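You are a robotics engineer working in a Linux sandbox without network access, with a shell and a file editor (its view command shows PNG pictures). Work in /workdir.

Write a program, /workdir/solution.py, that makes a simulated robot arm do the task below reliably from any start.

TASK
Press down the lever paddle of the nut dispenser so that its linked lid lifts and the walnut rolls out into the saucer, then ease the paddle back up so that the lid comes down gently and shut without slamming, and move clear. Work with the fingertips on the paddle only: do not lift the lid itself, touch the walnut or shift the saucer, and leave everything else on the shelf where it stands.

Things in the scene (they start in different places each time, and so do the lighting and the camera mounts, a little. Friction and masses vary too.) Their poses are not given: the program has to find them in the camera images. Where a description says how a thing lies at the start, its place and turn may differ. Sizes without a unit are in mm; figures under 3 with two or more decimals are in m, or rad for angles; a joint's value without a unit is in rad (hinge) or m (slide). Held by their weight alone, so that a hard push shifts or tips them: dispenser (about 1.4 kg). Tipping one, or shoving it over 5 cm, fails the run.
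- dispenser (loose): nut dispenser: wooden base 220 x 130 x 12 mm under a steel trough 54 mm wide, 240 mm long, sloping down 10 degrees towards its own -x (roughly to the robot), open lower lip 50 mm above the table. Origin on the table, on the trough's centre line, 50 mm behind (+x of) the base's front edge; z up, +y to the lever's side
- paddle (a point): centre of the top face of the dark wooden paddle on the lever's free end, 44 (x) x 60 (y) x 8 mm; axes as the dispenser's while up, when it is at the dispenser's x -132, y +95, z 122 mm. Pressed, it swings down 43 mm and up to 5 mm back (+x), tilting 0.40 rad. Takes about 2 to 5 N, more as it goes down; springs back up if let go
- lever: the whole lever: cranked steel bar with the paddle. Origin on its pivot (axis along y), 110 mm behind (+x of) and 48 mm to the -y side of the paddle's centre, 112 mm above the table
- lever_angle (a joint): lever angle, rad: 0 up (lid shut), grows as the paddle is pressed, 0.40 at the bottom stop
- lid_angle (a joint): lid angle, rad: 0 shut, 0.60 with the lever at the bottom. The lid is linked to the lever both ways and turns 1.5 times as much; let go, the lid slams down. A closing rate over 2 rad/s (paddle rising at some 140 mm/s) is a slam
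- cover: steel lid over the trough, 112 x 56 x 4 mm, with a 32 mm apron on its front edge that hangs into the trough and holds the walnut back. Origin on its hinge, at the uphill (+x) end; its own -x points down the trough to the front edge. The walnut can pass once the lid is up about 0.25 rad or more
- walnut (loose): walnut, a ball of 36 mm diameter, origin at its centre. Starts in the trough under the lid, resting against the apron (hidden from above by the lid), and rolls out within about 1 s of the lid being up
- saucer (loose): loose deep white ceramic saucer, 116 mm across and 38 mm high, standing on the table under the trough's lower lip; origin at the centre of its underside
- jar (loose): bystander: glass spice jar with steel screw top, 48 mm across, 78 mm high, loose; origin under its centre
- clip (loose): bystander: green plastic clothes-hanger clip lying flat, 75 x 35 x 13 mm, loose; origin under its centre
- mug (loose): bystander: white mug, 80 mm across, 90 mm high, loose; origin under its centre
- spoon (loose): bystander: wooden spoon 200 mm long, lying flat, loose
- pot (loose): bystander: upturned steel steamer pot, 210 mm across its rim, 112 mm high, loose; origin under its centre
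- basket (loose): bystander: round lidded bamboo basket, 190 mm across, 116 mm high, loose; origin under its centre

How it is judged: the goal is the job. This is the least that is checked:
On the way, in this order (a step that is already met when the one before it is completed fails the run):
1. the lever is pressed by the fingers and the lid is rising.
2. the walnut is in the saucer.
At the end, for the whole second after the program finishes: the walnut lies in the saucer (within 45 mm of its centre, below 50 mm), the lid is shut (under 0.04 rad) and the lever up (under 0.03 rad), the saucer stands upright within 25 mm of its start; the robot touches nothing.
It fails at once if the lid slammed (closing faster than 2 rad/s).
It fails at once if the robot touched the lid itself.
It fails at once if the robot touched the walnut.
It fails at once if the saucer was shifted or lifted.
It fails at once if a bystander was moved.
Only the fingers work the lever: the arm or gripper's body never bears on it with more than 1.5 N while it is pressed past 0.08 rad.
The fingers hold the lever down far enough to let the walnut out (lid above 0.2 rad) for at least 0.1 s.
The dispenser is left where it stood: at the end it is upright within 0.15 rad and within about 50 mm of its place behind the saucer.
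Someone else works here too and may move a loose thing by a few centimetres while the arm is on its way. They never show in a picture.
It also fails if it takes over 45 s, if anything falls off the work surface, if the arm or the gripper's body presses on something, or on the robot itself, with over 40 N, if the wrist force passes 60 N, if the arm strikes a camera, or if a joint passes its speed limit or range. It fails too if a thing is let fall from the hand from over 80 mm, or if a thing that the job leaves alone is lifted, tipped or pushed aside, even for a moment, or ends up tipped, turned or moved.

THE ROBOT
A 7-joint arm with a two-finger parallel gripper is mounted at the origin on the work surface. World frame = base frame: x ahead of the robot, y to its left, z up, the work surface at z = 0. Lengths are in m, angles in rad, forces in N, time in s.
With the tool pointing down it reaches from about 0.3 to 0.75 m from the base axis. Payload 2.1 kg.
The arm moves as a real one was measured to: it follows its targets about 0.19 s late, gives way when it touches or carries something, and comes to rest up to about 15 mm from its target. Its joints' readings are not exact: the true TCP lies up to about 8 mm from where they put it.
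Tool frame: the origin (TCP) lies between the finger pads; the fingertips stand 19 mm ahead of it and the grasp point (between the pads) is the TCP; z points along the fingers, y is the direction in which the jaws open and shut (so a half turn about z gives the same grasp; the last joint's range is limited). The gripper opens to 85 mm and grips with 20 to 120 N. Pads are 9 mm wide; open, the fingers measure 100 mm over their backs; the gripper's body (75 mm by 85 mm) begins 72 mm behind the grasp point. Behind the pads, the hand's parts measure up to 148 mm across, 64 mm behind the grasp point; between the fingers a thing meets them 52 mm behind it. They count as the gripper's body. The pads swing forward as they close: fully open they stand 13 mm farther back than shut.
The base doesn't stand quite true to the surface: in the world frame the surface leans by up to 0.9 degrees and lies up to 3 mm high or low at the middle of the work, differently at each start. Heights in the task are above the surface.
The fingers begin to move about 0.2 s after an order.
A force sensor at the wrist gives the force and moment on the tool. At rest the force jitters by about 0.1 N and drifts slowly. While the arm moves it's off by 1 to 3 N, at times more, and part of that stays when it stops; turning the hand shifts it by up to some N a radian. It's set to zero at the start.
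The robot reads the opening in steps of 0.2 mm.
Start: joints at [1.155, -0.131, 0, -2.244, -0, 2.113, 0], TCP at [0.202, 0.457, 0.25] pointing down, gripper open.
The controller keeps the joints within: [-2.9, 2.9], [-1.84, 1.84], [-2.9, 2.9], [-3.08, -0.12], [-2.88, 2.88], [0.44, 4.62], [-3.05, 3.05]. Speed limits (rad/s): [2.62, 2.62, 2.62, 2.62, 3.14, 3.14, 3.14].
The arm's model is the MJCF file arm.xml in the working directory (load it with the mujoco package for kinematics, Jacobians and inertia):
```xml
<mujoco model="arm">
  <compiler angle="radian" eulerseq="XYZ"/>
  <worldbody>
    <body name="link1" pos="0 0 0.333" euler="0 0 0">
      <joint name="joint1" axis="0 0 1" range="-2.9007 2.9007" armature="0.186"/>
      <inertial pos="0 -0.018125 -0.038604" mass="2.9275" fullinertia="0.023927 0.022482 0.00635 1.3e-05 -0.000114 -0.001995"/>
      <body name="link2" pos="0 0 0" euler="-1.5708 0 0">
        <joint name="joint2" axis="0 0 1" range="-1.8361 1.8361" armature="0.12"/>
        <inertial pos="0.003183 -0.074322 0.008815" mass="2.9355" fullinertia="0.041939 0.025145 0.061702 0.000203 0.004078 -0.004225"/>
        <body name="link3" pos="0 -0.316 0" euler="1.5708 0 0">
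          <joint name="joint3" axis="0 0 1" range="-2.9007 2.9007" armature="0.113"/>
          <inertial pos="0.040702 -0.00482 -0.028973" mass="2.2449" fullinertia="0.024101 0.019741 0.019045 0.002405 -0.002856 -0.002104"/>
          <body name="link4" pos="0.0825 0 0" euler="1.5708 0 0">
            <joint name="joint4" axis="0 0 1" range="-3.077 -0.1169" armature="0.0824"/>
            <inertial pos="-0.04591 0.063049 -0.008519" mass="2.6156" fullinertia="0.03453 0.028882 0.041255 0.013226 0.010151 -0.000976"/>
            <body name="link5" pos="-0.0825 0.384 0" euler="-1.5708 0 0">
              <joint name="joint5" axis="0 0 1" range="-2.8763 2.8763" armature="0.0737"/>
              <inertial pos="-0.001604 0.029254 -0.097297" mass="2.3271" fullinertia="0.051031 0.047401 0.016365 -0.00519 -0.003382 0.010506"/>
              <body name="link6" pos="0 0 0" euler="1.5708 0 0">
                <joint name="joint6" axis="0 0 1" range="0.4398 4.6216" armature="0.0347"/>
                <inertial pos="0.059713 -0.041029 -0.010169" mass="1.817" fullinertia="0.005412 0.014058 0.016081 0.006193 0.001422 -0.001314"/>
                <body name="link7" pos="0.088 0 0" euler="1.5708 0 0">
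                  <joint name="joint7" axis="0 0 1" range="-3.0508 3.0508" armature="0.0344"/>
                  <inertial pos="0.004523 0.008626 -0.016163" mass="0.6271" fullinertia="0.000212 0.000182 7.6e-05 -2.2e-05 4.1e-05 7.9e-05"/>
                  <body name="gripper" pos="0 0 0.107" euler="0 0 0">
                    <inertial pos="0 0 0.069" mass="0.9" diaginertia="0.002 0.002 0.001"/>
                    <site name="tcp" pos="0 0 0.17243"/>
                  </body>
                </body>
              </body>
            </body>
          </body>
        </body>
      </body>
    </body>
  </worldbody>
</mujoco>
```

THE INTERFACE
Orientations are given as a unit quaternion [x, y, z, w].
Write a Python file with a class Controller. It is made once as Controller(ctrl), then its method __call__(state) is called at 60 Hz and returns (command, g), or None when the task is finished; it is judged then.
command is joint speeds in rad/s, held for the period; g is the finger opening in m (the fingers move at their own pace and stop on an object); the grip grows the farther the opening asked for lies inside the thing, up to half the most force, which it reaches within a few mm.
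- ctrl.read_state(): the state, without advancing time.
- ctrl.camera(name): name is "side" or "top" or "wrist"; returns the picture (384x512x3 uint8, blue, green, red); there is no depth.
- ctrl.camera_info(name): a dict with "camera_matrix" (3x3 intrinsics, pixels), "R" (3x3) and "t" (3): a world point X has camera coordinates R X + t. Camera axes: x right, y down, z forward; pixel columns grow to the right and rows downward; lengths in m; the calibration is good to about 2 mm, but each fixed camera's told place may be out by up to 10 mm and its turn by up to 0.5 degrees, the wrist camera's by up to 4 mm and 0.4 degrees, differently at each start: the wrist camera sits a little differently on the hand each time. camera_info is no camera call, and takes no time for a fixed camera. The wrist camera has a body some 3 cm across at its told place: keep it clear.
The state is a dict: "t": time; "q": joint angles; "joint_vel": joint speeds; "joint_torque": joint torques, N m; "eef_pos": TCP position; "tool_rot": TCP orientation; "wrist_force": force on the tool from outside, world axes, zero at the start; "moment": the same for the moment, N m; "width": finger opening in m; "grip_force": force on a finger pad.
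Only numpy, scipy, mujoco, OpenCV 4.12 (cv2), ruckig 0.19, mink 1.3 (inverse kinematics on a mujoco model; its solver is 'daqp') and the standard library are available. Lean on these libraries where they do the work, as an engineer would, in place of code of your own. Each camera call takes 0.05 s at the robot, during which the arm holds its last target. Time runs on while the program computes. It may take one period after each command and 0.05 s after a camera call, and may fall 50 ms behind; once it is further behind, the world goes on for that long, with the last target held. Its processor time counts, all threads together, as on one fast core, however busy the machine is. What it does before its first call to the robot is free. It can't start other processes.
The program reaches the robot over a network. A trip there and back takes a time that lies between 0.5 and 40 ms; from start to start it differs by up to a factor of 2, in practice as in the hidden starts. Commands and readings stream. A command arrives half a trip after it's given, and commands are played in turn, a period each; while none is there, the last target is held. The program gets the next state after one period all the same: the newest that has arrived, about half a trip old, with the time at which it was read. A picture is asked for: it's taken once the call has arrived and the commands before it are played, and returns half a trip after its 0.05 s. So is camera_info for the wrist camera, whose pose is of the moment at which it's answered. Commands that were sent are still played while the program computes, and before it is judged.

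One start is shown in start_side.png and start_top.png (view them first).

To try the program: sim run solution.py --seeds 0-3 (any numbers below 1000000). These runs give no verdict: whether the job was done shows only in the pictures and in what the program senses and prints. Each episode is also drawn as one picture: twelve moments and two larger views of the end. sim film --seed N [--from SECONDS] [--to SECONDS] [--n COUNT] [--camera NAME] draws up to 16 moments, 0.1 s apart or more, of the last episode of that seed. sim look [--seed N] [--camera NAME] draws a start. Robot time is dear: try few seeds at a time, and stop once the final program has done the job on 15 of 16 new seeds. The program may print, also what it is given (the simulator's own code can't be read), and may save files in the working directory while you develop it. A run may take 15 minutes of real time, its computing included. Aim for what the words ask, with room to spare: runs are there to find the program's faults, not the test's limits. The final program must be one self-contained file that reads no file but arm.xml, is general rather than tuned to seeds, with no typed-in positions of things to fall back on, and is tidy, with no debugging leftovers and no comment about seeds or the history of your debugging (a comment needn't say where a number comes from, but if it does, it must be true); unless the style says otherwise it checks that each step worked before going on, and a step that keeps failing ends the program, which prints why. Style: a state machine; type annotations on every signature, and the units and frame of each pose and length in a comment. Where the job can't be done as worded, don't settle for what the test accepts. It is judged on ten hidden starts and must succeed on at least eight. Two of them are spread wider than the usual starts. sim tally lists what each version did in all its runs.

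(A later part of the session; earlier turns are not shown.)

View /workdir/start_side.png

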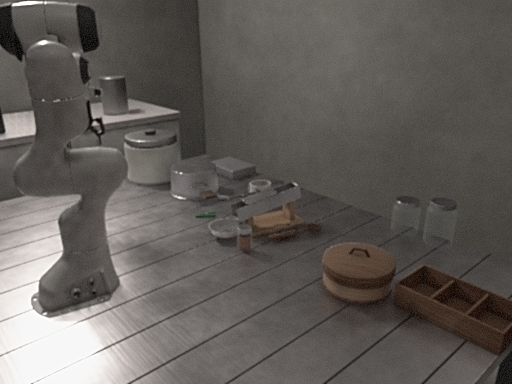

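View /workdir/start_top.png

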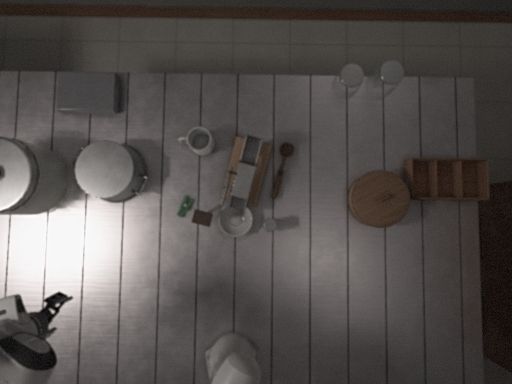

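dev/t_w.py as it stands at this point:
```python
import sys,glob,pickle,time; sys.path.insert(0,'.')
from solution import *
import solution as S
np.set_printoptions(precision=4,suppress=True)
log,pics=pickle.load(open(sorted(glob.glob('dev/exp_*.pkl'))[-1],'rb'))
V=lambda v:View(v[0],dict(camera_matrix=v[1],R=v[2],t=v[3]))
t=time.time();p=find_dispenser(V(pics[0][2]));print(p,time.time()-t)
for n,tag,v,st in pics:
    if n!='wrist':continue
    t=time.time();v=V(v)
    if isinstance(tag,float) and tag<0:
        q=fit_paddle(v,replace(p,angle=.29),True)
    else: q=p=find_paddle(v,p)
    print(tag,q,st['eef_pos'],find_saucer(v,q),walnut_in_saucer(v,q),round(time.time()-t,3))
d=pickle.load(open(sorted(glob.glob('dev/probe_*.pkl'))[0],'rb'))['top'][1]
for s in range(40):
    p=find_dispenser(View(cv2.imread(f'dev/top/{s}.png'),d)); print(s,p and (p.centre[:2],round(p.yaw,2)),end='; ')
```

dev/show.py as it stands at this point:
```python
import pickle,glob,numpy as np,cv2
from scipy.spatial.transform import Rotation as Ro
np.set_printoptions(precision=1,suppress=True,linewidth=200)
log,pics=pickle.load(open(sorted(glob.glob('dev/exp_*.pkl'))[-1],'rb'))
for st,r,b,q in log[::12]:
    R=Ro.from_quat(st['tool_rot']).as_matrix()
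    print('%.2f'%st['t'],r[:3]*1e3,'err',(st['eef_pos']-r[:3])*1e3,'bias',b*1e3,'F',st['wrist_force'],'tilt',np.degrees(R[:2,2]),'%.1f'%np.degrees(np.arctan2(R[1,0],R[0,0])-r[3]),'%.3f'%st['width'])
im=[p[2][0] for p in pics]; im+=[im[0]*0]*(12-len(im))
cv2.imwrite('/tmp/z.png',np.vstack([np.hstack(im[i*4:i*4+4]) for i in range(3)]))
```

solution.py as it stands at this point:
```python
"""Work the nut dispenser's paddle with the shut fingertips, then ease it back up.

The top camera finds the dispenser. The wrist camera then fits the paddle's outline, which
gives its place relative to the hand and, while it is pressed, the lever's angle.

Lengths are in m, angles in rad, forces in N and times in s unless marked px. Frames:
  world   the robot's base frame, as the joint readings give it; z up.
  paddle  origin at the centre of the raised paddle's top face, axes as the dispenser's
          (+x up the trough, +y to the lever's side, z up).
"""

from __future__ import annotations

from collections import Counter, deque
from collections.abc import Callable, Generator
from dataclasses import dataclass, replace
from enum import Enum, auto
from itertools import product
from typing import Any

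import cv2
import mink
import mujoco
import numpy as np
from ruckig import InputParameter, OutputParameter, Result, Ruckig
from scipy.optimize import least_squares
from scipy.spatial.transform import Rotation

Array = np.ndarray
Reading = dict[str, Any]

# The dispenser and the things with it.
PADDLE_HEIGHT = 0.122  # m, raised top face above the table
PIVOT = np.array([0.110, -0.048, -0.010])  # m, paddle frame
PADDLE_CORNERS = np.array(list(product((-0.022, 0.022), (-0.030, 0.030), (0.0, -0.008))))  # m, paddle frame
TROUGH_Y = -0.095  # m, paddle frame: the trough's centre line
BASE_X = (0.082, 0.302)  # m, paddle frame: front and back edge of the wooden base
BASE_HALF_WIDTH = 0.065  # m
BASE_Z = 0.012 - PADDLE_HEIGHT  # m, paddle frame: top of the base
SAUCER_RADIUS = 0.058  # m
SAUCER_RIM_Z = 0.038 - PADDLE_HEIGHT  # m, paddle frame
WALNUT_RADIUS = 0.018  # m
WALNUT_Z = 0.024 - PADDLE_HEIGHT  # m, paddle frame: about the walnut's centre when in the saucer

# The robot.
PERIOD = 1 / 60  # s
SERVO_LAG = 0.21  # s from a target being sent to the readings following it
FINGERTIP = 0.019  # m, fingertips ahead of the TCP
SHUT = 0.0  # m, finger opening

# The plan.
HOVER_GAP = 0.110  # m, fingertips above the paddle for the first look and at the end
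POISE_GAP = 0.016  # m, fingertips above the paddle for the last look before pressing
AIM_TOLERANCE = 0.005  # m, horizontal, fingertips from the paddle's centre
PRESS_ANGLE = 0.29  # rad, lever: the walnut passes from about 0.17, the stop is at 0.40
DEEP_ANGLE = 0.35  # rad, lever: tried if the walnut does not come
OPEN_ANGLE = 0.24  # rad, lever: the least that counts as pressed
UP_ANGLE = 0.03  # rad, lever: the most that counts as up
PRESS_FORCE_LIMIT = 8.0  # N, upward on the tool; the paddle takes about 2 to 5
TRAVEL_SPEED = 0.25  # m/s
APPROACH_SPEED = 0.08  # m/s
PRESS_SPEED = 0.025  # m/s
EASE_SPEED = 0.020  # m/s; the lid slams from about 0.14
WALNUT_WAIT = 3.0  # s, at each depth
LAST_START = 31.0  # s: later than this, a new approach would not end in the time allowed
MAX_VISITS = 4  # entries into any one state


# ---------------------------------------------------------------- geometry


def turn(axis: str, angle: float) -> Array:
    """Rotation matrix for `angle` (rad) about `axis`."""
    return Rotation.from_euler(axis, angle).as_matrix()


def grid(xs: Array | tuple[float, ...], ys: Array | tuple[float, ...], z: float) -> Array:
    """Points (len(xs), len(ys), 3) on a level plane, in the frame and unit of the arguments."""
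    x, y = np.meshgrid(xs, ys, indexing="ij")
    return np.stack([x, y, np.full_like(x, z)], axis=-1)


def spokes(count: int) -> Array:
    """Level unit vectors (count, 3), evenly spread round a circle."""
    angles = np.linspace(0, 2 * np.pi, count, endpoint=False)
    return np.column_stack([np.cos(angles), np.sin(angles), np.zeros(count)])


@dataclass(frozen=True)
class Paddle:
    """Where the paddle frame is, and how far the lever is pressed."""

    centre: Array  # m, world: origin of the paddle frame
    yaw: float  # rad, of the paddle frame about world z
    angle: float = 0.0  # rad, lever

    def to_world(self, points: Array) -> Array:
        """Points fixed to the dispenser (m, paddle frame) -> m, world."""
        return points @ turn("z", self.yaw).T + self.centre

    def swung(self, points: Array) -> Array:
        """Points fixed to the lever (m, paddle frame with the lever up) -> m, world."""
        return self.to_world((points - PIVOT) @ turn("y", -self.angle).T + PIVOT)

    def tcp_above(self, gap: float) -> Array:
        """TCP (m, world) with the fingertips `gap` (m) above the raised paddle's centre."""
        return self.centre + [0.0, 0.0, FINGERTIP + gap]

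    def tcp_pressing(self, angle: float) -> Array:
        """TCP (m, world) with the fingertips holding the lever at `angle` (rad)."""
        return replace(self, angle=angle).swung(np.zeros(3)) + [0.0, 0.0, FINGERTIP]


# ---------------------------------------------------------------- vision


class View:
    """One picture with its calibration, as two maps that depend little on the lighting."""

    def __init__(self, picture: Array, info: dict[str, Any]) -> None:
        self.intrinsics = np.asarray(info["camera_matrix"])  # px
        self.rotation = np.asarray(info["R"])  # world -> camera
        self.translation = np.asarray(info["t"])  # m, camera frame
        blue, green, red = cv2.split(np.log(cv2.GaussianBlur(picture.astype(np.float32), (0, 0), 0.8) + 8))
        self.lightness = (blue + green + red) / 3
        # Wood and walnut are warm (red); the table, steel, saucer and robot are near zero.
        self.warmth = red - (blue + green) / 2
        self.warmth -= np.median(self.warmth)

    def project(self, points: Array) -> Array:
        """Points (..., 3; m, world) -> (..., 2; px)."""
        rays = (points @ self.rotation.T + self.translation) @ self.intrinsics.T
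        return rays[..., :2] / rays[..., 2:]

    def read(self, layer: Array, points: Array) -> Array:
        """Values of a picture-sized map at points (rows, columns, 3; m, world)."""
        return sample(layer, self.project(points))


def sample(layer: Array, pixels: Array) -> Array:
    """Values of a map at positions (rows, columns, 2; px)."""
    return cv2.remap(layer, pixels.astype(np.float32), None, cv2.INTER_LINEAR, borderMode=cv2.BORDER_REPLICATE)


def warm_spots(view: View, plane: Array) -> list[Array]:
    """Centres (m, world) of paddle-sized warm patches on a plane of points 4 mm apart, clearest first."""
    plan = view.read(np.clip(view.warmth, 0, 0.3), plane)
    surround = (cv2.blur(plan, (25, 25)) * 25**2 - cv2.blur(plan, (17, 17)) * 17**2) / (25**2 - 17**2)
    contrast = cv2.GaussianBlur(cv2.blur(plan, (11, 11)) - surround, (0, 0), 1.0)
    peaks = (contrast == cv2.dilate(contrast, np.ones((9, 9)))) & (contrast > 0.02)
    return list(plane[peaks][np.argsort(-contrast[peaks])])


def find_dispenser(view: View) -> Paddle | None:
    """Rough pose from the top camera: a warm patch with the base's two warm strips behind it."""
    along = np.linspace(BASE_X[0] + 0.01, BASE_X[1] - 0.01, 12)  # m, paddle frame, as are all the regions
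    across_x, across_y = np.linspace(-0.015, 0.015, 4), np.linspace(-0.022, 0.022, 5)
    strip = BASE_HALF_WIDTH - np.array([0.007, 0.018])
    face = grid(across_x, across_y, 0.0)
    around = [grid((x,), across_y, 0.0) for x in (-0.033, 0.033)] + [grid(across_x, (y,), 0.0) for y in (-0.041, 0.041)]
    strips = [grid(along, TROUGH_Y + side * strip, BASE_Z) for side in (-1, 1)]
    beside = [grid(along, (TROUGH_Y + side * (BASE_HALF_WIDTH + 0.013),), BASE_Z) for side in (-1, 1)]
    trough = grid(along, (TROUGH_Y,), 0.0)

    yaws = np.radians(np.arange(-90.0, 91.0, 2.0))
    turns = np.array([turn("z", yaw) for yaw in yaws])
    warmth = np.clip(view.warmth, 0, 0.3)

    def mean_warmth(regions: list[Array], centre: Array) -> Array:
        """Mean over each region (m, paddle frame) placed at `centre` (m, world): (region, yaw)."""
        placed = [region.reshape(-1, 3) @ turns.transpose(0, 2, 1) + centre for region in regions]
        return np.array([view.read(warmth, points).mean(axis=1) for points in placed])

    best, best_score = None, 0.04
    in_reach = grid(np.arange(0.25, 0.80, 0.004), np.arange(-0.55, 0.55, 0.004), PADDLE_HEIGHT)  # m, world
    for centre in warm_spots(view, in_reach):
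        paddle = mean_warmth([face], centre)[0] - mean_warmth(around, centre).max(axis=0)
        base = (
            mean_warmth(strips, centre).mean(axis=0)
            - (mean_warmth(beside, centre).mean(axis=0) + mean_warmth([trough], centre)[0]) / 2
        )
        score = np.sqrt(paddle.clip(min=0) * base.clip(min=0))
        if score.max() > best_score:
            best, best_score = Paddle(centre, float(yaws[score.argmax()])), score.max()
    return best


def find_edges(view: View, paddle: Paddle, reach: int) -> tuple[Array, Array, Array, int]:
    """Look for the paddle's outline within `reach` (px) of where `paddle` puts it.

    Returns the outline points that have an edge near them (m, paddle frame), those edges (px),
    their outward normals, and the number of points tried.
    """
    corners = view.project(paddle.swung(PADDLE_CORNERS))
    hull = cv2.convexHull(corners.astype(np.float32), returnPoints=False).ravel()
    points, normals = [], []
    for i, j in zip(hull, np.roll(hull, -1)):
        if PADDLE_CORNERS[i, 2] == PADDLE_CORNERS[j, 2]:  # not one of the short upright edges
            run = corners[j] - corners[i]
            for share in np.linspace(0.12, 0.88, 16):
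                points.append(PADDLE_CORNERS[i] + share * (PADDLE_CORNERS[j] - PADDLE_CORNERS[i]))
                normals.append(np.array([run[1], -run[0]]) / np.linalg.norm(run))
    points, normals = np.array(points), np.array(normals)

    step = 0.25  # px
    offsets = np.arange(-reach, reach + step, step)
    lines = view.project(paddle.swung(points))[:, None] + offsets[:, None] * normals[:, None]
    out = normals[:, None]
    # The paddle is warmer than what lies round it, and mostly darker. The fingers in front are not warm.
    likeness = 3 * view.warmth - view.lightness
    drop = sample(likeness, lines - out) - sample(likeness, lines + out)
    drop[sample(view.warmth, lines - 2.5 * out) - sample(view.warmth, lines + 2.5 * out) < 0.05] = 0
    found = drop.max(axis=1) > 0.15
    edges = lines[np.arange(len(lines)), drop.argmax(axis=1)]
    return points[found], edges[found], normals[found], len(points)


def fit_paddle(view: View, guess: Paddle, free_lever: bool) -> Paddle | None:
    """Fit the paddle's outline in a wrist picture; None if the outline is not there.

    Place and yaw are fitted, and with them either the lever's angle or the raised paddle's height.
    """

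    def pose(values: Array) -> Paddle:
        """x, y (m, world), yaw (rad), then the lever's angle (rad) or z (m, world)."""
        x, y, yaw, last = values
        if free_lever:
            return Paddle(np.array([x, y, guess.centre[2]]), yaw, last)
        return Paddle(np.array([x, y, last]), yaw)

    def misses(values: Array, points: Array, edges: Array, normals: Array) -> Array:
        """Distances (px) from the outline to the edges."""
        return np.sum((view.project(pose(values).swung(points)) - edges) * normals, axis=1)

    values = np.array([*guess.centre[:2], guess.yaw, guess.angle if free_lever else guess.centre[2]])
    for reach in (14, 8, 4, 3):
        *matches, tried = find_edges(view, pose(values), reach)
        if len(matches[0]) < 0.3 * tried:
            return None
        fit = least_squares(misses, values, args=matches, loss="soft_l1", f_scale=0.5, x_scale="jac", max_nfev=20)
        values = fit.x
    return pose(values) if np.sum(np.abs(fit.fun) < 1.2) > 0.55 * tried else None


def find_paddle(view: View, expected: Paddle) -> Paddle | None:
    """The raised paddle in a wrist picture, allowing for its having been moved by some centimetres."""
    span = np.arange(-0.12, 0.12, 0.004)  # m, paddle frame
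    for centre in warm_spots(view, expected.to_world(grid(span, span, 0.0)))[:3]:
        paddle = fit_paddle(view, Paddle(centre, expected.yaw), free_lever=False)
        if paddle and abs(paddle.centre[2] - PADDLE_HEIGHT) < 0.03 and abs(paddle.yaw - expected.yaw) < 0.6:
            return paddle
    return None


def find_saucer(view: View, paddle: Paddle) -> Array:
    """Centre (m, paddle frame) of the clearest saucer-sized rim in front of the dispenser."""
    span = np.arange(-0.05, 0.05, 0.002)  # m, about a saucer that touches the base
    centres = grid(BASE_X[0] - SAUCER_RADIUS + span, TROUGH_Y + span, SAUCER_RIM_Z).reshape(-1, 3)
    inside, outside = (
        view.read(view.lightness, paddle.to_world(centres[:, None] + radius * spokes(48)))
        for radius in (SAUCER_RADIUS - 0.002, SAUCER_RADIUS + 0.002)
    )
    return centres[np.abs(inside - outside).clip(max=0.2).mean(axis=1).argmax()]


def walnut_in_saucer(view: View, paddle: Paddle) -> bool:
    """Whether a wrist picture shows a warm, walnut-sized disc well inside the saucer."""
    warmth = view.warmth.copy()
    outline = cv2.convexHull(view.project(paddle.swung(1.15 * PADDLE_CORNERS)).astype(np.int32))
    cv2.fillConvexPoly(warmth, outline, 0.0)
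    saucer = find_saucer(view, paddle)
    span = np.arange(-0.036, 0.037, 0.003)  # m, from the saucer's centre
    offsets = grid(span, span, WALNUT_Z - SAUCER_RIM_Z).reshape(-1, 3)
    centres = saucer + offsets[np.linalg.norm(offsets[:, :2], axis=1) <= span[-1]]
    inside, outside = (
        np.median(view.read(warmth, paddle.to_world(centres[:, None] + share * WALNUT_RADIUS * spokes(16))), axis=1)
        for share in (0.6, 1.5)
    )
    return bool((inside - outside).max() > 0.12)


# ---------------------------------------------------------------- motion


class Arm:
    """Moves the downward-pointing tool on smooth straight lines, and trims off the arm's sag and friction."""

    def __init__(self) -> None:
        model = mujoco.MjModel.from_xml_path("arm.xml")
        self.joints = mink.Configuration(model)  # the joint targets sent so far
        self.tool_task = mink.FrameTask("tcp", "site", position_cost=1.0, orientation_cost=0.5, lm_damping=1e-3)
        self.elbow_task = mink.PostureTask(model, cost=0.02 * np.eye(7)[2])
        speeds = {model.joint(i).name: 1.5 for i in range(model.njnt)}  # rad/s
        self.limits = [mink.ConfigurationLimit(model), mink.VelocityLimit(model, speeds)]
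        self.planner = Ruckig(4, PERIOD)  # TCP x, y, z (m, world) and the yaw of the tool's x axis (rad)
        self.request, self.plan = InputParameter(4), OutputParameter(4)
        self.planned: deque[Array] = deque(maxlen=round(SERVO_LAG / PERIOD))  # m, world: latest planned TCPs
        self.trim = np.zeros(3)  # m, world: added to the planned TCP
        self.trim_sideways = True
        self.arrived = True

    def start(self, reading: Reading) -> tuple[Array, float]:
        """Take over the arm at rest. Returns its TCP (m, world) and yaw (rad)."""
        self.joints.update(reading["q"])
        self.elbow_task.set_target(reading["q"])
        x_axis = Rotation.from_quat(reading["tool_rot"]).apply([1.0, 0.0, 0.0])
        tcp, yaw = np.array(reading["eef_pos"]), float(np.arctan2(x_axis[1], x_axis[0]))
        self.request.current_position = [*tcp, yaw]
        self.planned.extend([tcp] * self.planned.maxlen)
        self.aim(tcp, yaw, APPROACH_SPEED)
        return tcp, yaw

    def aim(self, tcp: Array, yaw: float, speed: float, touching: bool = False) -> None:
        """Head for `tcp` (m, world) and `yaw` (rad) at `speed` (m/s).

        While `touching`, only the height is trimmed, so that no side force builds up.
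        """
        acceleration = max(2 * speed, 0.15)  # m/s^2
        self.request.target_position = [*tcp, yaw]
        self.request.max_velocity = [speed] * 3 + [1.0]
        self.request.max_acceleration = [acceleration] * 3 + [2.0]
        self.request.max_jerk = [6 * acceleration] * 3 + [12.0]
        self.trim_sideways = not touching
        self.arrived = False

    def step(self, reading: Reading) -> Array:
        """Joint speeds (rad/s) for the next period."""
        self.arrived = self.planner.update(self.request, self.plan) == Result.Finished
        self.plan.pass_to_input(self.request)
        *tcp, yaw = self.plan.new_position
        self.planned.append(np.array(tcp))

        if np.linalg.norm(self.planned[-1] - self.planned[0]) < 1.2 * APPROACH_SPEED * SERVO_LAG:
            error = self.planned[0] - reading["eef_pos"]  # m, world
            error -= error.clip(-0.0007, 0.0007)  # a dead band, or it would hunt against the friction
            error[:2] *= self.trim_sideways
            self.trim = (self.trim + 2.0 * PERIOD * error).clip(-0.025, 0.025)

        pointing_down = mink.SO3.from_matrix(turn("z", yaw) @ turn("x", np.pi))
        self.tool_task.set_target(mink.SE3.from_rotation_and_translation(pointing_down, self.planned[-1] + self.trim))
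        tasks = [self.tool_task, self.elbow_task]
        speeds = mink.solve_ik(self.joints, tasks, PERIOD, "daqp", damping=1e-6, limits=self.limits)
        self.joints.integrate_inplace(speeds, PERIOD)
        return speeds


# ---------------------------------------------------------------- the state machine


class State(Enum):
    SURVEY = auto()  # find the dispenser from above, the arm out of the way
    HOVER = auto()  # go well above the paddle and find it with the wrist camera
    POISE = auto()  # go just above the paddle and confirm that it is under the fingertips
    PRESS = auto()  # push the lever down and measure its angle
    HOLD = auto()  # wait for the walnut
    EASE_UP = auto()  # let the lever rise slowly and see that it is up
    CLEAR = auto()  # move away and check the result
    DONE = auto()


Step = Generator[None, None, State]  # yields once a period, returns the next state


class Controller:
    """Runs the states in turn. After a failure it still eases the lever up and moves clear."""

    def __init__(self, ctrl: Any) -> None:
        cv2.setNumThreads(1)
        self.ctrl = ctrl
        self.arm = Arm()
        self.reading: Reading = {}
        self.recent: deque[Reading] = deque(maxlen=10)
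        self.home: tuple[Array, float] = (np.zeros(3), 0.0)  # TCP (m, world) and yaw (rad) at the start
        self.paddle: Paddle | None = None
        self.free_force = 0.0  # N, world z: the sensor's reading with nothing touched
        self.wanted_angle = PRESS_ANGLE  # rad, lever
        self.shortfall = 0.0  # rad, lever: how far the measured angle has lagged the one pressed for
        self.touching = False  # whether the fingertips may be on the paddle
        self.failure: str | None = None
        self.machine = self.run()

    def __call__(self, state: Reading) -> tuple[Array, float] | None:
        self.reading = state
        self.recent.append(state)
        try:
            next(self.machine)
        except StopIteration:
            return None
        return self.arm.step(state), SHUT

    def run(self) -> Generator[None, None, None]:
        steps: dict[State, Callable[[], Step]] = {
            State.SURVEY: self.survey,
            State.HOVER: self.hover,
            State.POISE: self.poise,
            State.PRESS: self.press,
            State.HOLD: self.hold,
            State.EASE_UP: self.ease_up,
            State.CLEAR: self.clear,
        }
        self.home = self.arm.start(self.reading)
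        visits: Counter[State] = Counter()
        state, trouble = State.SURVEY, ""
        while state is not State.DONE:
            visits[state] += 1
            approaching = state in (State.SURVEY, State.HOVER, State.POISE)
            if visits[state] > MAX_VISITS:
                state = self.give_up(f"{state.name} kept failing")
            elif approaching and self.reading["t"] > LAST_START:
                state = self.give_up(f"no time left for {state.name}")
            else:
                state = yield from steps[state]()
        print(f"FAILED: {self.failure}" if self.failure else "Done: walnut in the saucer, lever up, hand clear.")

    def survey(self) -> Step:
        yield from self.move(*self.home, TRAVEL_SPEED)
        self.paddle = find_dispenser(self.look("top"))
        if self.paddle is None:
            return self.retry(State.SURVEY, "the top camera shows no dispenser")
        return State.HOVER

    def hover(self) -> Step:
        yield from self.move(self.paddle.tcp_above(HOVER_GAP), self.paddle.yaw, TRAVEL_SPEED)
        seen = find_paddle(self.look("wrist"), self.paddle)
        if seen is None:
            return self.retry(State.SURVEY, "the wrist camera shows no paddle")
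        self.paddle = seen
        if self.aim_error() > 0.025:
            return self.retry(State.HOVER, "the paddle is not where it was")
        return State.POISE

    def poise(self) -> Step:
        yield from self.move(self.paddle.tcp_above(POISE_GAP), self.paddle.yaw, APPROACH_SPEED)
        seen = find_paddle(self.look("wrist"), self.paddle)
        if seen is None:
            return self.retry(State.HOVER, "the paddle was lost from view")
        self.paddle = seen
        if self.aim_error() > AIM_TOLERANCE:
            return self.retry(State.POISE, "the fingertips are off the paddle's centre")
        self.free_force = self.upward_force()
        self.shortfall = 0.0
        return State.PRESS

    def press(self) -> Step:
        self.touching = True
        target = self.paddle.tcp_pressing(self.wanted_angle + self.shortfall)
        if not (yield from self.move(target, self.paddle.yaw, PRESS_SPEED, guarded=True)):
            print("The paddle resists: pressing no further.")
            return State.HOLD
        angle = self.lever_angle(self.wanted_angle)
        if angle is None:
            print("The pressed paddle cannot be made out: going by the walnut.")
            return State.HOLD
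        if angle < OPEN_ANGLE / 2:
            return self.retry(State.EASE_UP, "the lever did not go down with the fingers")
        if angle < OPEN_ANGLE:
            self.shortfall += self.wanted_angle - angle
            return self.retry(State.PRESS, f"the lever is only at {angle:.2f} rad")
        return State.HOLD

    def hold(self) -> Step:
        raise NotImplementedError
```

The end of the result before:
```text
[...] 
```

```bash
cd /workdir; python - <<'E'
s=open('solution.py').read()
s=s[:s.index('class Controller:')]
s+='''class Controller:
    """Runs the states in turn. After a failure it still eases the lever up and moves clear."""

    def __init__(self, ctrl: Any) -> None:
        cv2.setNumThreads(1)
        self.ctrl = ctrl
        self.arm = Arm()
        self.readings: deque[Reading] = deque(maxlen=10)  # newest last
        self.home: tuple[Array, float] | None = None  # TCP (m, world) and yaw (rad) at the start
        self.paddle: Paddle | None = None  # as last seen with the lever up
        self.free_force = 0.0  # N, world z: the sensor's reading with nothing touched
        self.press_angle = PRESS_ANGLE  # rad, lever: what the fingertips are sent to
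        self.touching = False  # whether the fingertips may be on the paddle
        self.delivered = False  # whether the walnut has been seen in the saucer
        self.retries: Counter[State] = Counter()
        self.failure: str | None = None
        self.machine = self.run()

    def __call__(self, state: Reading) -> tuple[Array, float] | None:
        self.readings.append(state)
        try:
            next(self.machine)
        except StopIteration:
            return None
        return self.arm.step(state), SHUT

    def run(self) -> Generator[None, None, None]:
        steps: dict[State, Callable[[], Step]] = {
            State.SURVEY: self.survey,
            State.HOVER: self.hover,
            State.POISE: self.poise,
            State.PRESS: self.press,
            State.HOLD: self.hold,
            State.EASE_UP: self.ease_up,
            State.CLEAR: self.clear,
        }
        self.home = self.arm.start(self.readings[-1])
        state = State.SURVEY
        while state is not State.DONE:
            if self.now() > LATEST_START.get(state, np.inf):
                state = self.give_up(f"no time is left for {state.name}")
            else:
                state = yield from steps[state]()
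        print(f"FAILED: {self.failure}." if self.failure else "Done: walnut in the saucer, lever up, hand clear.")

    # The states.

    def survey(self) -> Step:
        yield from self.move(*self.home, TRAVEL_SPEED)
        self.paddle = find_dispenser(self.look("top"))
        if self.paddle is None:
            return self.retry(State.SURVEY, "the top camera shows no dispenser")
        return State.HOVER

    def hover(self) -> Step:
        yield from self.move(self.paddle.tcp_above(HOVER_GAP), self.paddle.yaw, TRAVEL_SPEED)
        seen = find_paddle(self.look("wrist"), self.paddle)
        if seen is None:
            return self.retry(State.SURVEY, "the wrist camera shows no paddle")
        self.paddle = seen
        if self.aim_error() > HOVER_TOLERANCE:
            return self.retry(State.HOVER, "the paddle is not where it was")
        self.free_force = self.upward_force()
        return State.POISE

    def poise(self) -> Step:
        if not (yield from self.move(self.paddle.tcp_above(POISE_GAP), self.paddle.yaw, APPROACH_SPEED, guarded=True)):
            self.touching = True
            return self.retry(State.EASE_UP, "the hand met something on its way down")
        view = self.look("wrist")
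        seen = find_paddle(view, self.paddle)
        if seen is None:
            return self.retry(State.HOVER, "the paddle was lost from view")
        self.paddle = seen
        if self.aim_error() > POISE_TOLERANCE:
            return self.retry(State.POISE, "the fingertips are off the paddle's centre")
        self.free_force = self.upward_force()
        self.press_angle = PRESS_ANGLE
        return State.PRESS

    def press(self) -> Step:
        self.touching = True
        target = self.paddle.tcp_pressing(self.press_angle)
        unhindered = yield from self.move(target, self.paddle.yaw, PRESS_SPEED, guarded=True)
        view = self.look("wrist")
        pressed = fit_paddle(view, replace(self.paddle, angle=self.press_angle), free_lever=True)
        if pressed is None:
            if walnut_in_saucer(view, replace(self.paddle, angle=self.press_angle)):
                return State.HOLD
            return self.retry(State.EASE_UP, "the pressed paddle is not under the fingertips")
        if pressed.angle >= OPEN_ANGLE:
            return State.HOLD
        if unhindered and pressed.angle > OPEN_ANGLE / 2:
            self.press_angle += PRESS_ANGLE - pressed.angle
            return self.retry(State.PRESS, f"the lever is only at {pressed.angle:.2f} rad")
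        return self.retry(State.EASE_UP, "the lever does not go down")

    def hold(self) -> Step:
        pressed = replace(self.paddle, angle=self.press_angle)
        deadline = self.now() + WALNUT_WAIT
        sightings = 0
        while sightings < 2:  # twice running, so that it has stayed there
            if self.now() > deadline:
                return self.give_up("the lever is down but no walnut shows in the saucer")
            yield from self.wait(0.4)
            sightings = sightings + 1 if walnut_in_saucer(self.look("wrist"), pressed) else 0
        self.delivered = True
        return State.EASE_UP

    def ease_up(self) -> Step:
        yield from self.move(self.paddle.tcp_above(POISE_GAP), self.paddle.yaw, EASE_SPEED)
        self.touching = False
        if self.failure:
            return State.CLEAR
        if not self.delivered:
            return State.HOVER
        released = fit_paddle(self.look("wrist"), self.paddle, free_lever=True)
        if released is None or released.angle > UP_ANGLE:
            return self.retry(State.EASE_UP, "the lever is not seen to be up")
        return State.CLEAR

    def clear(self) -> Step:
        if self.paddle is None:  # the arm is still at home
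            return State.DONE
        yield from self.move(self.paddle.tcp_above(HOVER_GAP), self.paddle.yaw, CLEAR_SPEED)
        if not self.failure and not walnut_in_saucer(self.look("wrist"), self.paddle):
            return self.retry(State.CLEAR, "the walnut no longer shows in the saucer")
        return State.DONE

    # What the states share.

    def retry(self, state: State, why: str) -> State:
        """Go on from `state`, unless that has been tried too often."""
        self.retries[state] += 1
        if self.retries[state] > MAX_RETRIES:
            return self.give_up(why)
        print(f"{self.now():.1f} s: {why}; going to {state.name}.")
        return state

    def give_up(self, why: str) -> State:
        self.failure = why
        return State.EASE_UP if self.touching else State.CLEAR

    def move(self, tcp: Array, yaw: float, speed: float, guarded: bool = False) -> Generator[None, None, bool]:
        """Go to `tcp` (m, world) and `yaw` (rad) at `speed` (m/s) and come to rest.

        A guarded move that meets too much force backs off a little and returns False.
        """
        self.arm.aim(tcp, yaw, speed, self.touching)
        settle_by = np.inf  # s
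        while self.now() < settle_by:
            yield
            if guarded and self.upward_force() - self.free_force > FORCE_LIMIT:
                yield from self.move(self.readings[-1]["eef_pos"] + np.array([0.0, 0.0, 0.003]), yaw, speed)
                return False
            if self.arm.arrived:
                settle_by = min(settle_by, self.now() + SETTLE_TIME)
                path = np.array([reading["eef_pos"] for reading in self.readings])  # m, world
                miss = (path[-1] - tcp)[2:] if self.touching else path[-1] - tcp
                if np.ptp(path, axis=0).max() < 0.0005 and np.abs(miss).max() < 0.002:
                    break
        return True

    def wait(self, duration: float) -> Generator[None, None, None]:
        """Stay put for `duration` (s)."""
        for _ in range(round(duration / PERIOD)):
            yield

    def look(self, camera: str) -> View:
        return View(self.ctrl.camera(camera), self.ctrl.camera_info(camera))

    def now(self) -> float:
        """Time (s) of the newest reading."""
        return self.readings[-1]["t"]

    def upward_force(self) -> float:
        """Force on the tool (N, world z), lightly smoothed."""
        return float(np.mean([reading["wrist_force"][2] for reading in list(self.readings)[-4:]]))

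    def aim_error(self) -> float:
        """Level distance (m) from the fingertips to the paddle's centre."""
        return float(np.linalg.norm((self.readings[-1]["eef_pos"] - self.paddle.centre)[:2]))
'''
a=s.index('AIM_TOLERANCE'); b=s.index('\n\n# ---------------------------------------------------------------- geometry')
s=s[:a]+'''HOVER_TOLERANCE = 0.030  # m, level, fingertips from the paddle's centre
POISE_TOLERANCE = 0.005  # m, likewise
PRESS_ANGLE = 0.29  # rad, lever: the walnut passes from about 0.17, the stop is at 0.40
OPEN_ANGLE = 0.23  # rad, lever: the least that counts as pressed
UP_ANGLE = 0.03  # rad, lever: the most that counts as up
FORCE_LIMIT = 8.0  # N, upward on the tool; the paddle takes about 2 to 5
TRAVEL_SPEED = 0.25  # m/s
APPROACH_SPEED = 0.08  # m/s
PRESS_SPEED = 0.025  # m/s
EASE_SPEED = 0.020  # m/s; the lid slams from about 0.14
CLEAR_SPEED = 0.12  # m/s
SETTLE_TIME = 1.5  # s, the longest wait for the arm to come to rest after a move
WALNUT_WAIT = 4.0  # s
MAX_RETRIES = 3  # for each state
'''+s[b:]
s=s.replace('''Step = Generator''','''# s: begun later than this, a state would leave too little of the 45 s to finish and move clear.
LATEST_START = {State.SURVEY: 19.0, State.HOVER: 23.0, State.POISE: 27.0, State.PRESS: 30.0}

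Step = Generator''')
s=s.replace('''as two maps that depend little on the lighting."""''','''and the maps made from it."""''')
s=s.replace('''        blue, green, red = cv2.split(np.log(cv2.GaussianBlur(picture.astype(np.float32), (0, 0), 0.8) + 8))
''','''        self.colour = cv2.GaussianBlur(picture.astype(np.float32), (0, 0), 0.8) + 8  # blue, green, red
        blue, green, red = cv2.split(np.log(self.colour))  # logarithms, so that the lighting matters little
''')
a=s.index('    # The paddle is warmer than what'); b=s.index('    edges = lines[')
s=s[:a]+'''    # The paddle is warmer than what lies round it, and mostly darker. The fingers in front are not warm.
    likeness = view.colour @ np.array([-2.0, -2.0, 3.0], np.float32)
    brightness = sample(view.colour, lines).mean(axis=(1, 2))[:, None]
    drop = (sample(likeness, lines - out) - sample(likeness, lines + out)) / brightness
    drop[sample(view.warmth, lines - 2.5 * out) - sample(view.warmth, lines + 2.5 * out) < 0.05] = 0
    found = drop.max(axis=1) > 0.15
'''+s[b:]
open('solution.py','w').write(s)
E
python dev/t_w.py | head -9
cat > dev/tail.py <<'E'

import pickle as _pk, time as _tm
_Base=Controller
class Controller(_Base):
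    def __init__(s,c):
        super().__init__(c); s.log=[]; s.pics=[]; s.cur=''
        for n in 'survey hover poise press hold ease_up clear'.split():
            setattr(s,n,s.wrap(n,getattr(s,n)))
    def wrap(s,n,f):
        def g():
            s.cur=n; r=yield from f(); return r
        return g
    def look(s,n):
        im=s.ctrl.camera(n); i=s.ctrl.camera_info(n); s.pics.append((n,s.cur,im,i,s.readings[-1],s.paddle and (s.paddle.centre,s.paddle.yaw))); return View(im,i)
    def __call__(s,st):
        r=super().__call__(st)
        s.log.append((s.cur,st,s.arm.planned[-1],s.arm.trim.copy()))
        if r is None: _pk.dump((s.log,s.pics),open(f'dev/run_{_tm.time_ns()}.pkl','wb'))
        return r
E
cat > dev/ana.py <<'E'
import sys,glob,pickle; sys.path.insert(0,'.')
from solution import *
np.set_printoptions(precision=1,suppress=True,linewidth=200)
n=int(sys.argv[1]); rows=[]
for f in sorted(glob.glob('dev/run_*.pkl'))[-n:]:
    log,pics=pickle.load(open(f,'rb')); print(f[-12:], 'T=%.1f'%log[-1][1]['t']); tiles={}
    for cam,cur,im,i,st,p in pics:
        v=View(im,i)
        if cam=='top': q=find_dispenser(v); print('  top',q and (q.centre*1e3,round(q.yaw,2))); continue
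        p=Paddle(*p)
        if cur in('hover','poise'): q=find_paddle(v,p)
        else: q=fit_paddle(v,replace(p,angle=.29 if cur in('press','hold') else 0),True)
        im=im.copy()
        if q:
            sa=find_saucer(v,q); w=walnut_in_saucer(v,q)
            print('  %5.1f %-8s'%(st['t'],cur),q.centre*1e3,'yaw %.2f ang %.3f'%(q.yaw,q.angle),'tcp',(st['eef_pos']-q.centre)*1e3,'saucer',sa[:2]*1e3,w,'F',st['wrist_force'])
            for c in v.project(q.swung(PADDLE_CORNERS)): cv2.circle(im,tuple(np.round(c).astype(int)),1,(0,255,255),-1)
            for c in v.project(q.to_world(sa+SAUCER_RADIUS*spokes(16))): cv2.circle(im,tuple(np.round(c).astype(int)),1,(255,0,0),-1)
        else: print('  %5.1f'%st['t'],cur,'NONE')
        if cur!='hover' or cur not in tiles: tiles[cur]=im[110:310,70:370]
    rows.append(np.hstack([tiles.get(k,np.zeros((200,300,3),np.uint8)) for k in('hover','poise','hold','ease_up','clear')]))
    for ph in('press','ease_up'):
        L=[l for l in log if l[0]==ph]
        if not L: continue
        t=np.array([l[1]['t'] for l in L]);z=np.array([l[1]['eef_pos'][2] for l in L]);F=np.array([l[1]['wrist_force'] for l in L])
        vz=(z[3:]-z[:-3])/np.maximum(t[3:]-t[:-3],.03)
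        print('  ',ph,'max|vz| %.0f mm/s'%(np.abs(vz).max()*1e3),'dF max',np.abs(F-(F[:8] if ph=='press' else F[-8:]).mean(0)).max(0))
cv2.imwrite('/tmp/z.png',np.vstack(rows))
E
cat solution.py dev/tail.py > dev/logged.py; sim run dev/logged.py --seeds 1-4; python dev/ana.py 4
```

View /tmp/z.png

```text
Paddle(centre=array([0.554, 0.074, 0.122]), yaw=-0.4537856055185257, angle=0.0) 0.0186769962310791
hover Paddle(centre=array([0.5606, 0.067 , 0.1251]), yaw=np.float64(-0.4253190430744767), angle=0.0) [0.5502 0.0719 0.2508] [ 0.024 -0.095 -0.084] False 0.042
0.05 Paddle(centre=array([0.5595, 0.0687, 0.1271]), yaw=np.float64(-0.4303283502977277), angle=0.0) [0.5502 0.072  0.19  ] [ 0.02  -0.091 -0.084] False 0.038
0.02 Paddle(centre=array([0.5595, 0.0695, 0.1274]), yaw=np.float64(-0.41813977350174375), angle=0.0) [0.55   0.072  0.1595] [ 0.024 -0.093 -0.084] False 0.04
-0.01 Paddle(centre=array([0.5592, 0.0703, 0.1274]), yaw=np.float64(-0.4227593972290734), angle=np.float64(0.15706453543337742)) [0.5499 0.0724 0.1306] [ 0.022 -0.095 -0.084] True 0.039
-0.03 Paddle(centre=array([0.5587, 0.0708, 0.1274]), yaw=np.float64(-0.4263625385383622), angle=np.float64(0.340947707776953)) [0.5523 0.0716 0.1101] [ 0.022 -0.095 -0.084] True 0.038
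-0.03 Paddle(centre=array([0.5587, 0.0707, 0.1274]), yaw=np.float64(-0.4275110106661005), angle=np.float64(0.3438040967416542)) [0.5522 0.0716 0.1095] [ 0.022 -0.095 -0.084] True 0.037
up Paddle(centre=array([0.5593, 0.0697, 0.128 ]), yaw=np.float64(-0.42028738237195395), angle=0.0) [0.549  0.0727 0.1618] [ 0.024 -0.093 -0.084] True 0.04
end Paddle(centre=array([0.5605, 0.0669, 0.1255]), yaw=np.float64(-0.4123493830155521), angle=0.0) [0.5494 0.0719 0.2525] [ 0.022 -0.095 -0.084] True 0.038
seed 1: ran (14.32 s)
  peaks (forces smoothed over 0.04 s; joint_speed as a share of its limit): {'wrist_N': 3.04, 'joint_speed': 0.26}
  printed:
    Done: walnut in the saucer, lever up, hand clear.
seed 2: ran (14.75 s)
  peaks (forces smoothed over 0.04 s; joint_speed as a share of its limit): {'wrist_N': 3.49, 'joint_speed': 0.27}
  printed:
    Done: walnut in the saucer, lever up, hand clear.
seed 3: ran (15.87 s)
  peaks (forces smoothed over 0.04 s; joint_speed as a share of its limit): {'wrist_N': 3.56, 'joint_speed': 0.26}
  printed:
    Done: walnut in the saucer, lever up, hand clear.
seed 4: ran (14.76 s)
  peaks (forces smoothed over 0.04 s; joint_speed as a share of its limit): {'wrist_N': 3.44, 'joint_speed': 0.27}
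  printed:
    Done: walnut in the saucer, lever up, hand clear.
seed 1 drawn, picture: /workdir/pics/film_7_1.png
seed 2 drawn, picture: /workdir/pics/film_7_2.png
seed 3 drawn, picture: /workdir/pics/film_7_3.png
seed 4 drawn, picture: /workdir/pics/film_7_4.png
4 run
46942821.pkl T=13.0
  top (array([510., 190., 122.]), 0.0)
    2.6 hover    [529.7 177.4 120.6] yaw 0.01 ang 0.000 tcp [-18.   13.  129.3] saucer [  16. -101.] False F [-1.6 -0.1  0. ]
    4.8 poise    [526.7 178.8 123.9] yaw 0.01 ang 0.000 tcp [ 2.9 -1.1 30.4] saucer [ 18. -99.] False F [-1.4  0.1 -0. ]
    7.2 press    [525.5 179.2 123.9] yaw 0.02 ang 0.338 tcp [  6.3  -0.7 -12.2] saucer [ 16. -97.] True F [-1.5 -1.2  2.9]
    7.7 hold     [525.5 179.2 123.9] yaw 0.02 ang 0.338 tcp [  6.3  -0.7 -12.2] saucer [ 16. -97.] True F [-1.4 -1.2  3.2]
    8.2 hold     [525.5 179.2 123.9] yaw 0.02 ang 0.336 tcp [  6.3  -0.7 -12.2] saucer [ 16. -97.] True F [-1.1 -1.2  2.9]
   11.2 ease_up  [527.7 180.3 123.9] yaw -0.00 ang -0.002 tcp [ 4.2 -0.4 35.1] saucer [ 18. -99.] True F [-1.6  0.2 -0.4]
   13.0 clear    [529.3 178.4 123.9] yaw 0.01 ang 0.010 tcp [ -1.9  -0.  130.4] saucer [ 16. -99.] True F [-1.4 -0.   0.1]
   press max|vz| 31 mm/s dF max [1.7 1.5 3.2]
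   ease_up max|vz| 36 mm/s dF max [2.8 1.6 3.2]
40706761.pkl T=13.4
  top (array([498., 106., 122.]), 0.0)
    2.8 hover    [516.4 100.3 119.6] yaw 0.04 ang 0.000 tcp [-16.5   5.9 130.2] saucer [ 18. -99.] False F [ 0.3  1.3 -0. ]
    5.0 poise    [514.5 101.7 120.5] yaw 0.04 ang 0.000 tcp [ 1.9 -1.  33.2] saucer [ 18. -99.] False F [0.2 1.3 0.2]
    7.5 press    [513.5 102.1 120.5] yaw 0.02 ang 0.384 tcp [  7.1  -0.5 -12. ] saucer [ 20. -97.] True F [0.2 0.3 3.3]
    8.0 hold     [513.5 102.1 120.5] yaw 0.02 ang 0.383 tcp [  7.1  -0.5 -12. ] saucer [ 20. -97.] True F [0.1 0.2 3.4]
    8.5 hold     [513.5 102.  120.5] yaw 0.02 ang 0.380 tcp [  7.1  -0.5 -12. ] saucer [ 20. -97.] True F [0.1 0.5 3.3]
   11.7 ease_up  [515.2 102.7 120.5] yaw 0.03 ang -0.003 tcp [ 4.5 -0.2 33.9] saucer [  20. -101.] True F [-0.1  1.2 -0.2]
   13.4 clear    [516.6 100.4 120.5] yaw 0.04 ang 0.012 tcp [ -1.5   1.2 130.1] saucer [ 16. -99.] True F [0.  1.1 0.2]
   press max|vz| 31 mm/s dF max [1.8 1.4 3.8]
   ease_up max|vz| 37 mm/s dF max [3.1 1.5 3.6]
29077775.pkl T=13.4
  top (array([538.,  98., 122.]), -0.31)
    3.0 hover    [544.8  93.5 120.6] yaw -0.30 ang 0.000 tcp [ -4.8   4.9 129.2] saucer [ 18. -95.] False F [-0.5 -0.4  0.2]
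    5.1 poise    [543.3  95.  122. ] yaw -0.32 ang 0.000 tcp [ 0.7 -0.5 33.2] saucer [ 20. -93.] False F [-0.4 -0.5  0.1]
    7.7 press    [542.6  96.3 122. ] yaw -0.33 ang 0.337 tcp [  4.3  -1.9 -12.1] saucer [ 20. -93.] True F [-1.  -0.8  3.3]
    8.1 hold     [542.6  96.3 122. ] yaw -0.33 ang 0.338 tcp [  4.3  -1.8 -12.1] saucer [ 20. -93.] True F [-0.9 -0.6  3.3]
    8.6 hold     [542.5  95.9 122. ] yaw -0.32 ang 0.361 tcp [  4.4  -1.5 -12.1] saucer [ 20. -93.] True F [-0.7 -0.7  3.4]
   11.7 ease_up  [545.   96.1 122. ] yaw -0.32 ang -0.000 tcp [ 2.1 -0.3 34.5] saucer [ 18. -95.] True F [-0.7 -0.6 -0.3]
   13.4 clear    [546.5  94.4 122. ] yaw -0.33 ang 0.018 tcp [ -2.5   0.8 130.1] saucer [ 18. -95.] True F [-0.5 -0.2  0.1]
   press max|vz| 33 mm/s dF max [1.5 1.7 3.7]
   ease_up max|vz| 37 mm/s dF max [2.7 1.7 3.8]
33060406.pkl T=14.5
  top (array([462.,  22., 122.]), -0.21)
    4.0 hover    [472.7  22.5 117.1] yaw -0.21 ang 0.000 tcp [ -8.6  -1.2 132.6] saucer [ 18. -97.] False F [-0.  -0.6 -0.1]
    6.2 poise    [471.2  25.  118.9] yaw -0.20 ang 0.000 tcp [ 1.9 -3.4 31.7] saucer [ 20. -99.] False F [ 0.1 -0.6  0.3]
    8.7 press    [471.5  26.  118.9] yaw -0.20 ang 0.333 tcp [  5.2  -3.2 -12.3] saucer [ 16. -97.] True F [-0.1 -2.5  2.8]
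    9.2 hold     [471.5  26.1 118.9] yaw -0.20 ang 0.331 tcp [  5.2  -3.2 -12.3] saucer [ 16. -97.] True F [-0.  -2.5  2.5]
    9.7 hold     [471.5  26.  118.9] yaw -0.20 ang 0.332 tcp [  5.2  -3.1 -12.3] saucer [ 16. -97.] True F [-0.  -2.3  3. ]
   12.8 ease_up  [473.2  26.5 118.9] yaw -0.20 ang 0.004 tcp [ 3.  -2.2 35. ] saucer [ 16. -99.] True F [ 0.2 -0.6 -0.1]
   14.5 clear    [473.5  24.  118.9] yaw -0.21 ang -0.006 tcp [ -1.7   0.3 130.4] saucer [ 18. -97.] True F [ 0.1 -0.6 -0.4]
   press max|vz| 30 mm/s dF max [1.3 2.5 3.5]
   ease_up max|vz| 36 mm/s dF max [2.3 2.  3.4]
```

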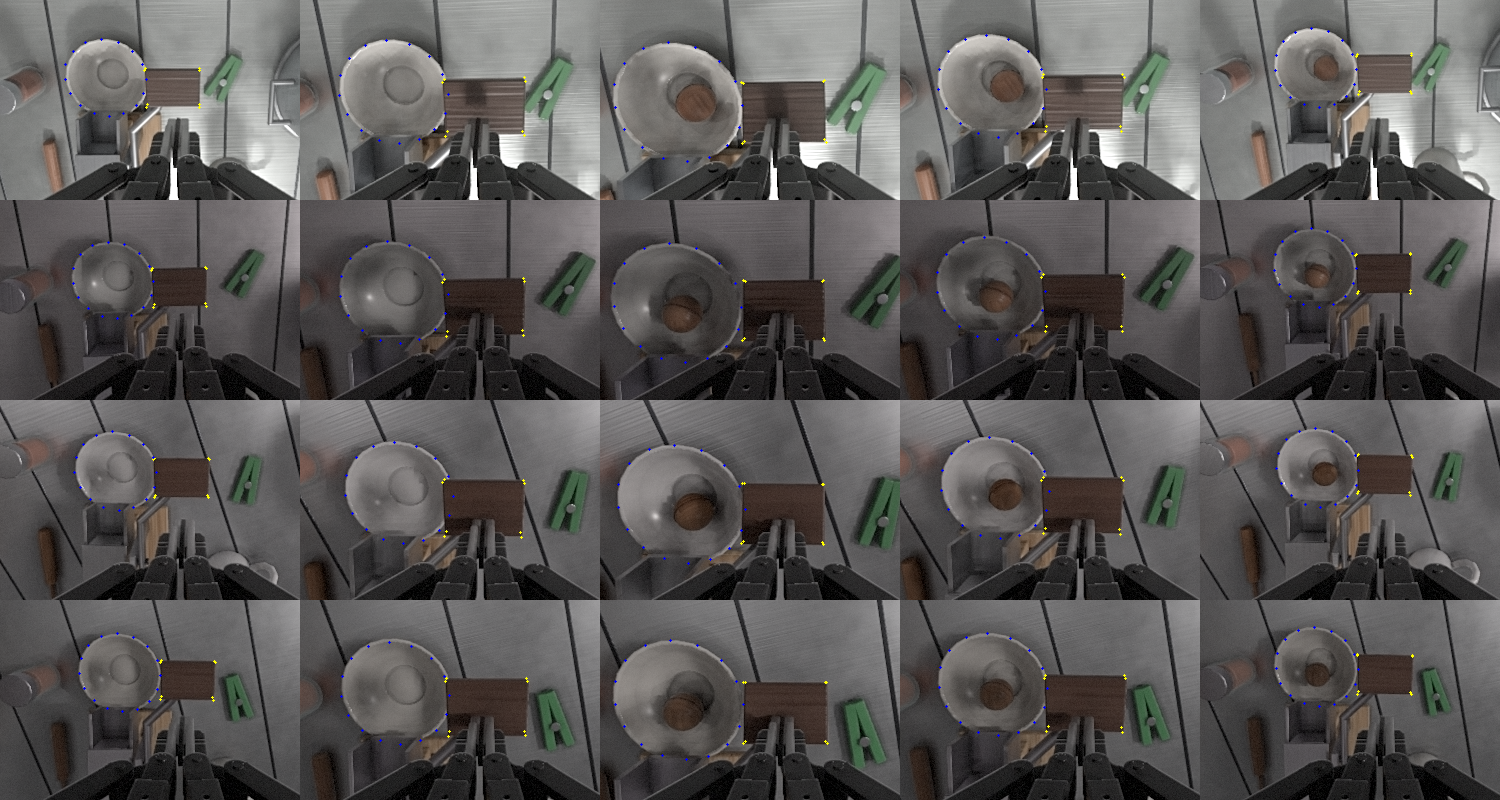

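```bash
cd /workdir; cat > dev/contact.py <<'E'
import sys,glob,pickle; sys.path.insert(0,'.')
from solution import *
np.set_printoptions(precision=1,suppress=True,linewidth=200)
for f in sorted(glob.glob('dev/run_*.pkl'))[-int(sys.argv[1]):]:
    log,pics=pickle.load(open(f,'rb'))
    zc=[p for p in pics if p[1]=='press'][0][5][0][2]+FINGERTIP
    for ph in('press','ease_up'):
        L=[l for l in log if l[0]==ph]
        z=np.array([l[1]['eef_pos'][2] for l in L])-zc;F=np.array([l[1]['wrist_force'][2] for l in L])
        print(ph[:4],np.array([F[(z>a-.001)&(z<=a+.001)].mean() if ((z>a-.001)&(z<=a+.001)).any() else np.nan for a in np.arange(.012,-.033,-.002)]))
print('z   ',np.arange(12,-33,-2.))
E
python dev/contact.py 4
```

```bash
cd /workdir; sim film --seed 2 --from 5 --to 13 --n 12 --camera side
```

```text
pres [0.2 0.3 0.2 0.6 0.1 0.4 1.7 2.1 2.4 2.5 2.5 2.7 2.1 2.3 2.5 2.4 2.6 2.7 3.  2.3 2.7 2.9 2.9]
ease [ 0.1  0.  -0.2 -0.3 -0.1  0.5  1.9  1.9  1.6  1.8  2.3  2.2  1.9  2.2  2.2  1.6  1.7  1.7  1.8  2.   2.2  2.1  3. ]
pres [0.3 0.3 1.1 2.3 2.4 2.4 2.3 2.7 2.8 2.7 2.5 2.5 2.7 2.9 2.7 2.6 2.9 3.3 3.3 3.1 3.3 3.3 nan]
ease [-0.1 -0.1  0.6  1.6  2.   1.9  1.9  1.7  2.   2.3  2.1  2.2  2.6  2.5  2.4  2.4  2.3  2.6  2.3  2.6  2.4  2.9  3.3]
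pres [0.3 0.4 0.3 0.  1.9 2.4 2.6 2.6 2.9 2.8 2.5 2.4 2.3 2.7 3.1 3.4 3.1 3.3 3.4 3.4 3.4 3.3 3.3]
ease [ 0.   0.1 -0.2  0.   1.4  1.7  1.9  2.1  2.2  2.   2.4  2.   2.8  2.7  2.   2.   1.8  2.   2.2  2.1  2.2  2.7  3.3]
pres [ 0.1 -0.1 -0.2 -0.1  0.   1.5  1.8  2.   2.2  2.   2.4  2.5  2.4  2.6  3.   2.7  2.7  2.7  2.6  3.1  3.   2.9  2.8]
ease [-0.2 -0.1 -0.1 -0.4 -0.4  1.1  1.4  1.7  1.5  1.8  1.5  1.9  1.7  1.5  1.8  1.7  1.8  1.4  1.8  1.4  1.6  2.1  2.8]
z    [ 12.  10.   8.   6.   4.   2.   0.  -2.  -4.  -6.  -8. -10. -12. -14. -16. -18. -20. -22. -24. -26. -28. -30. -32.]
```

```text
picture: /workdir/pics/part_0_2.png
```

View /workdir/pics/part_0_2.png

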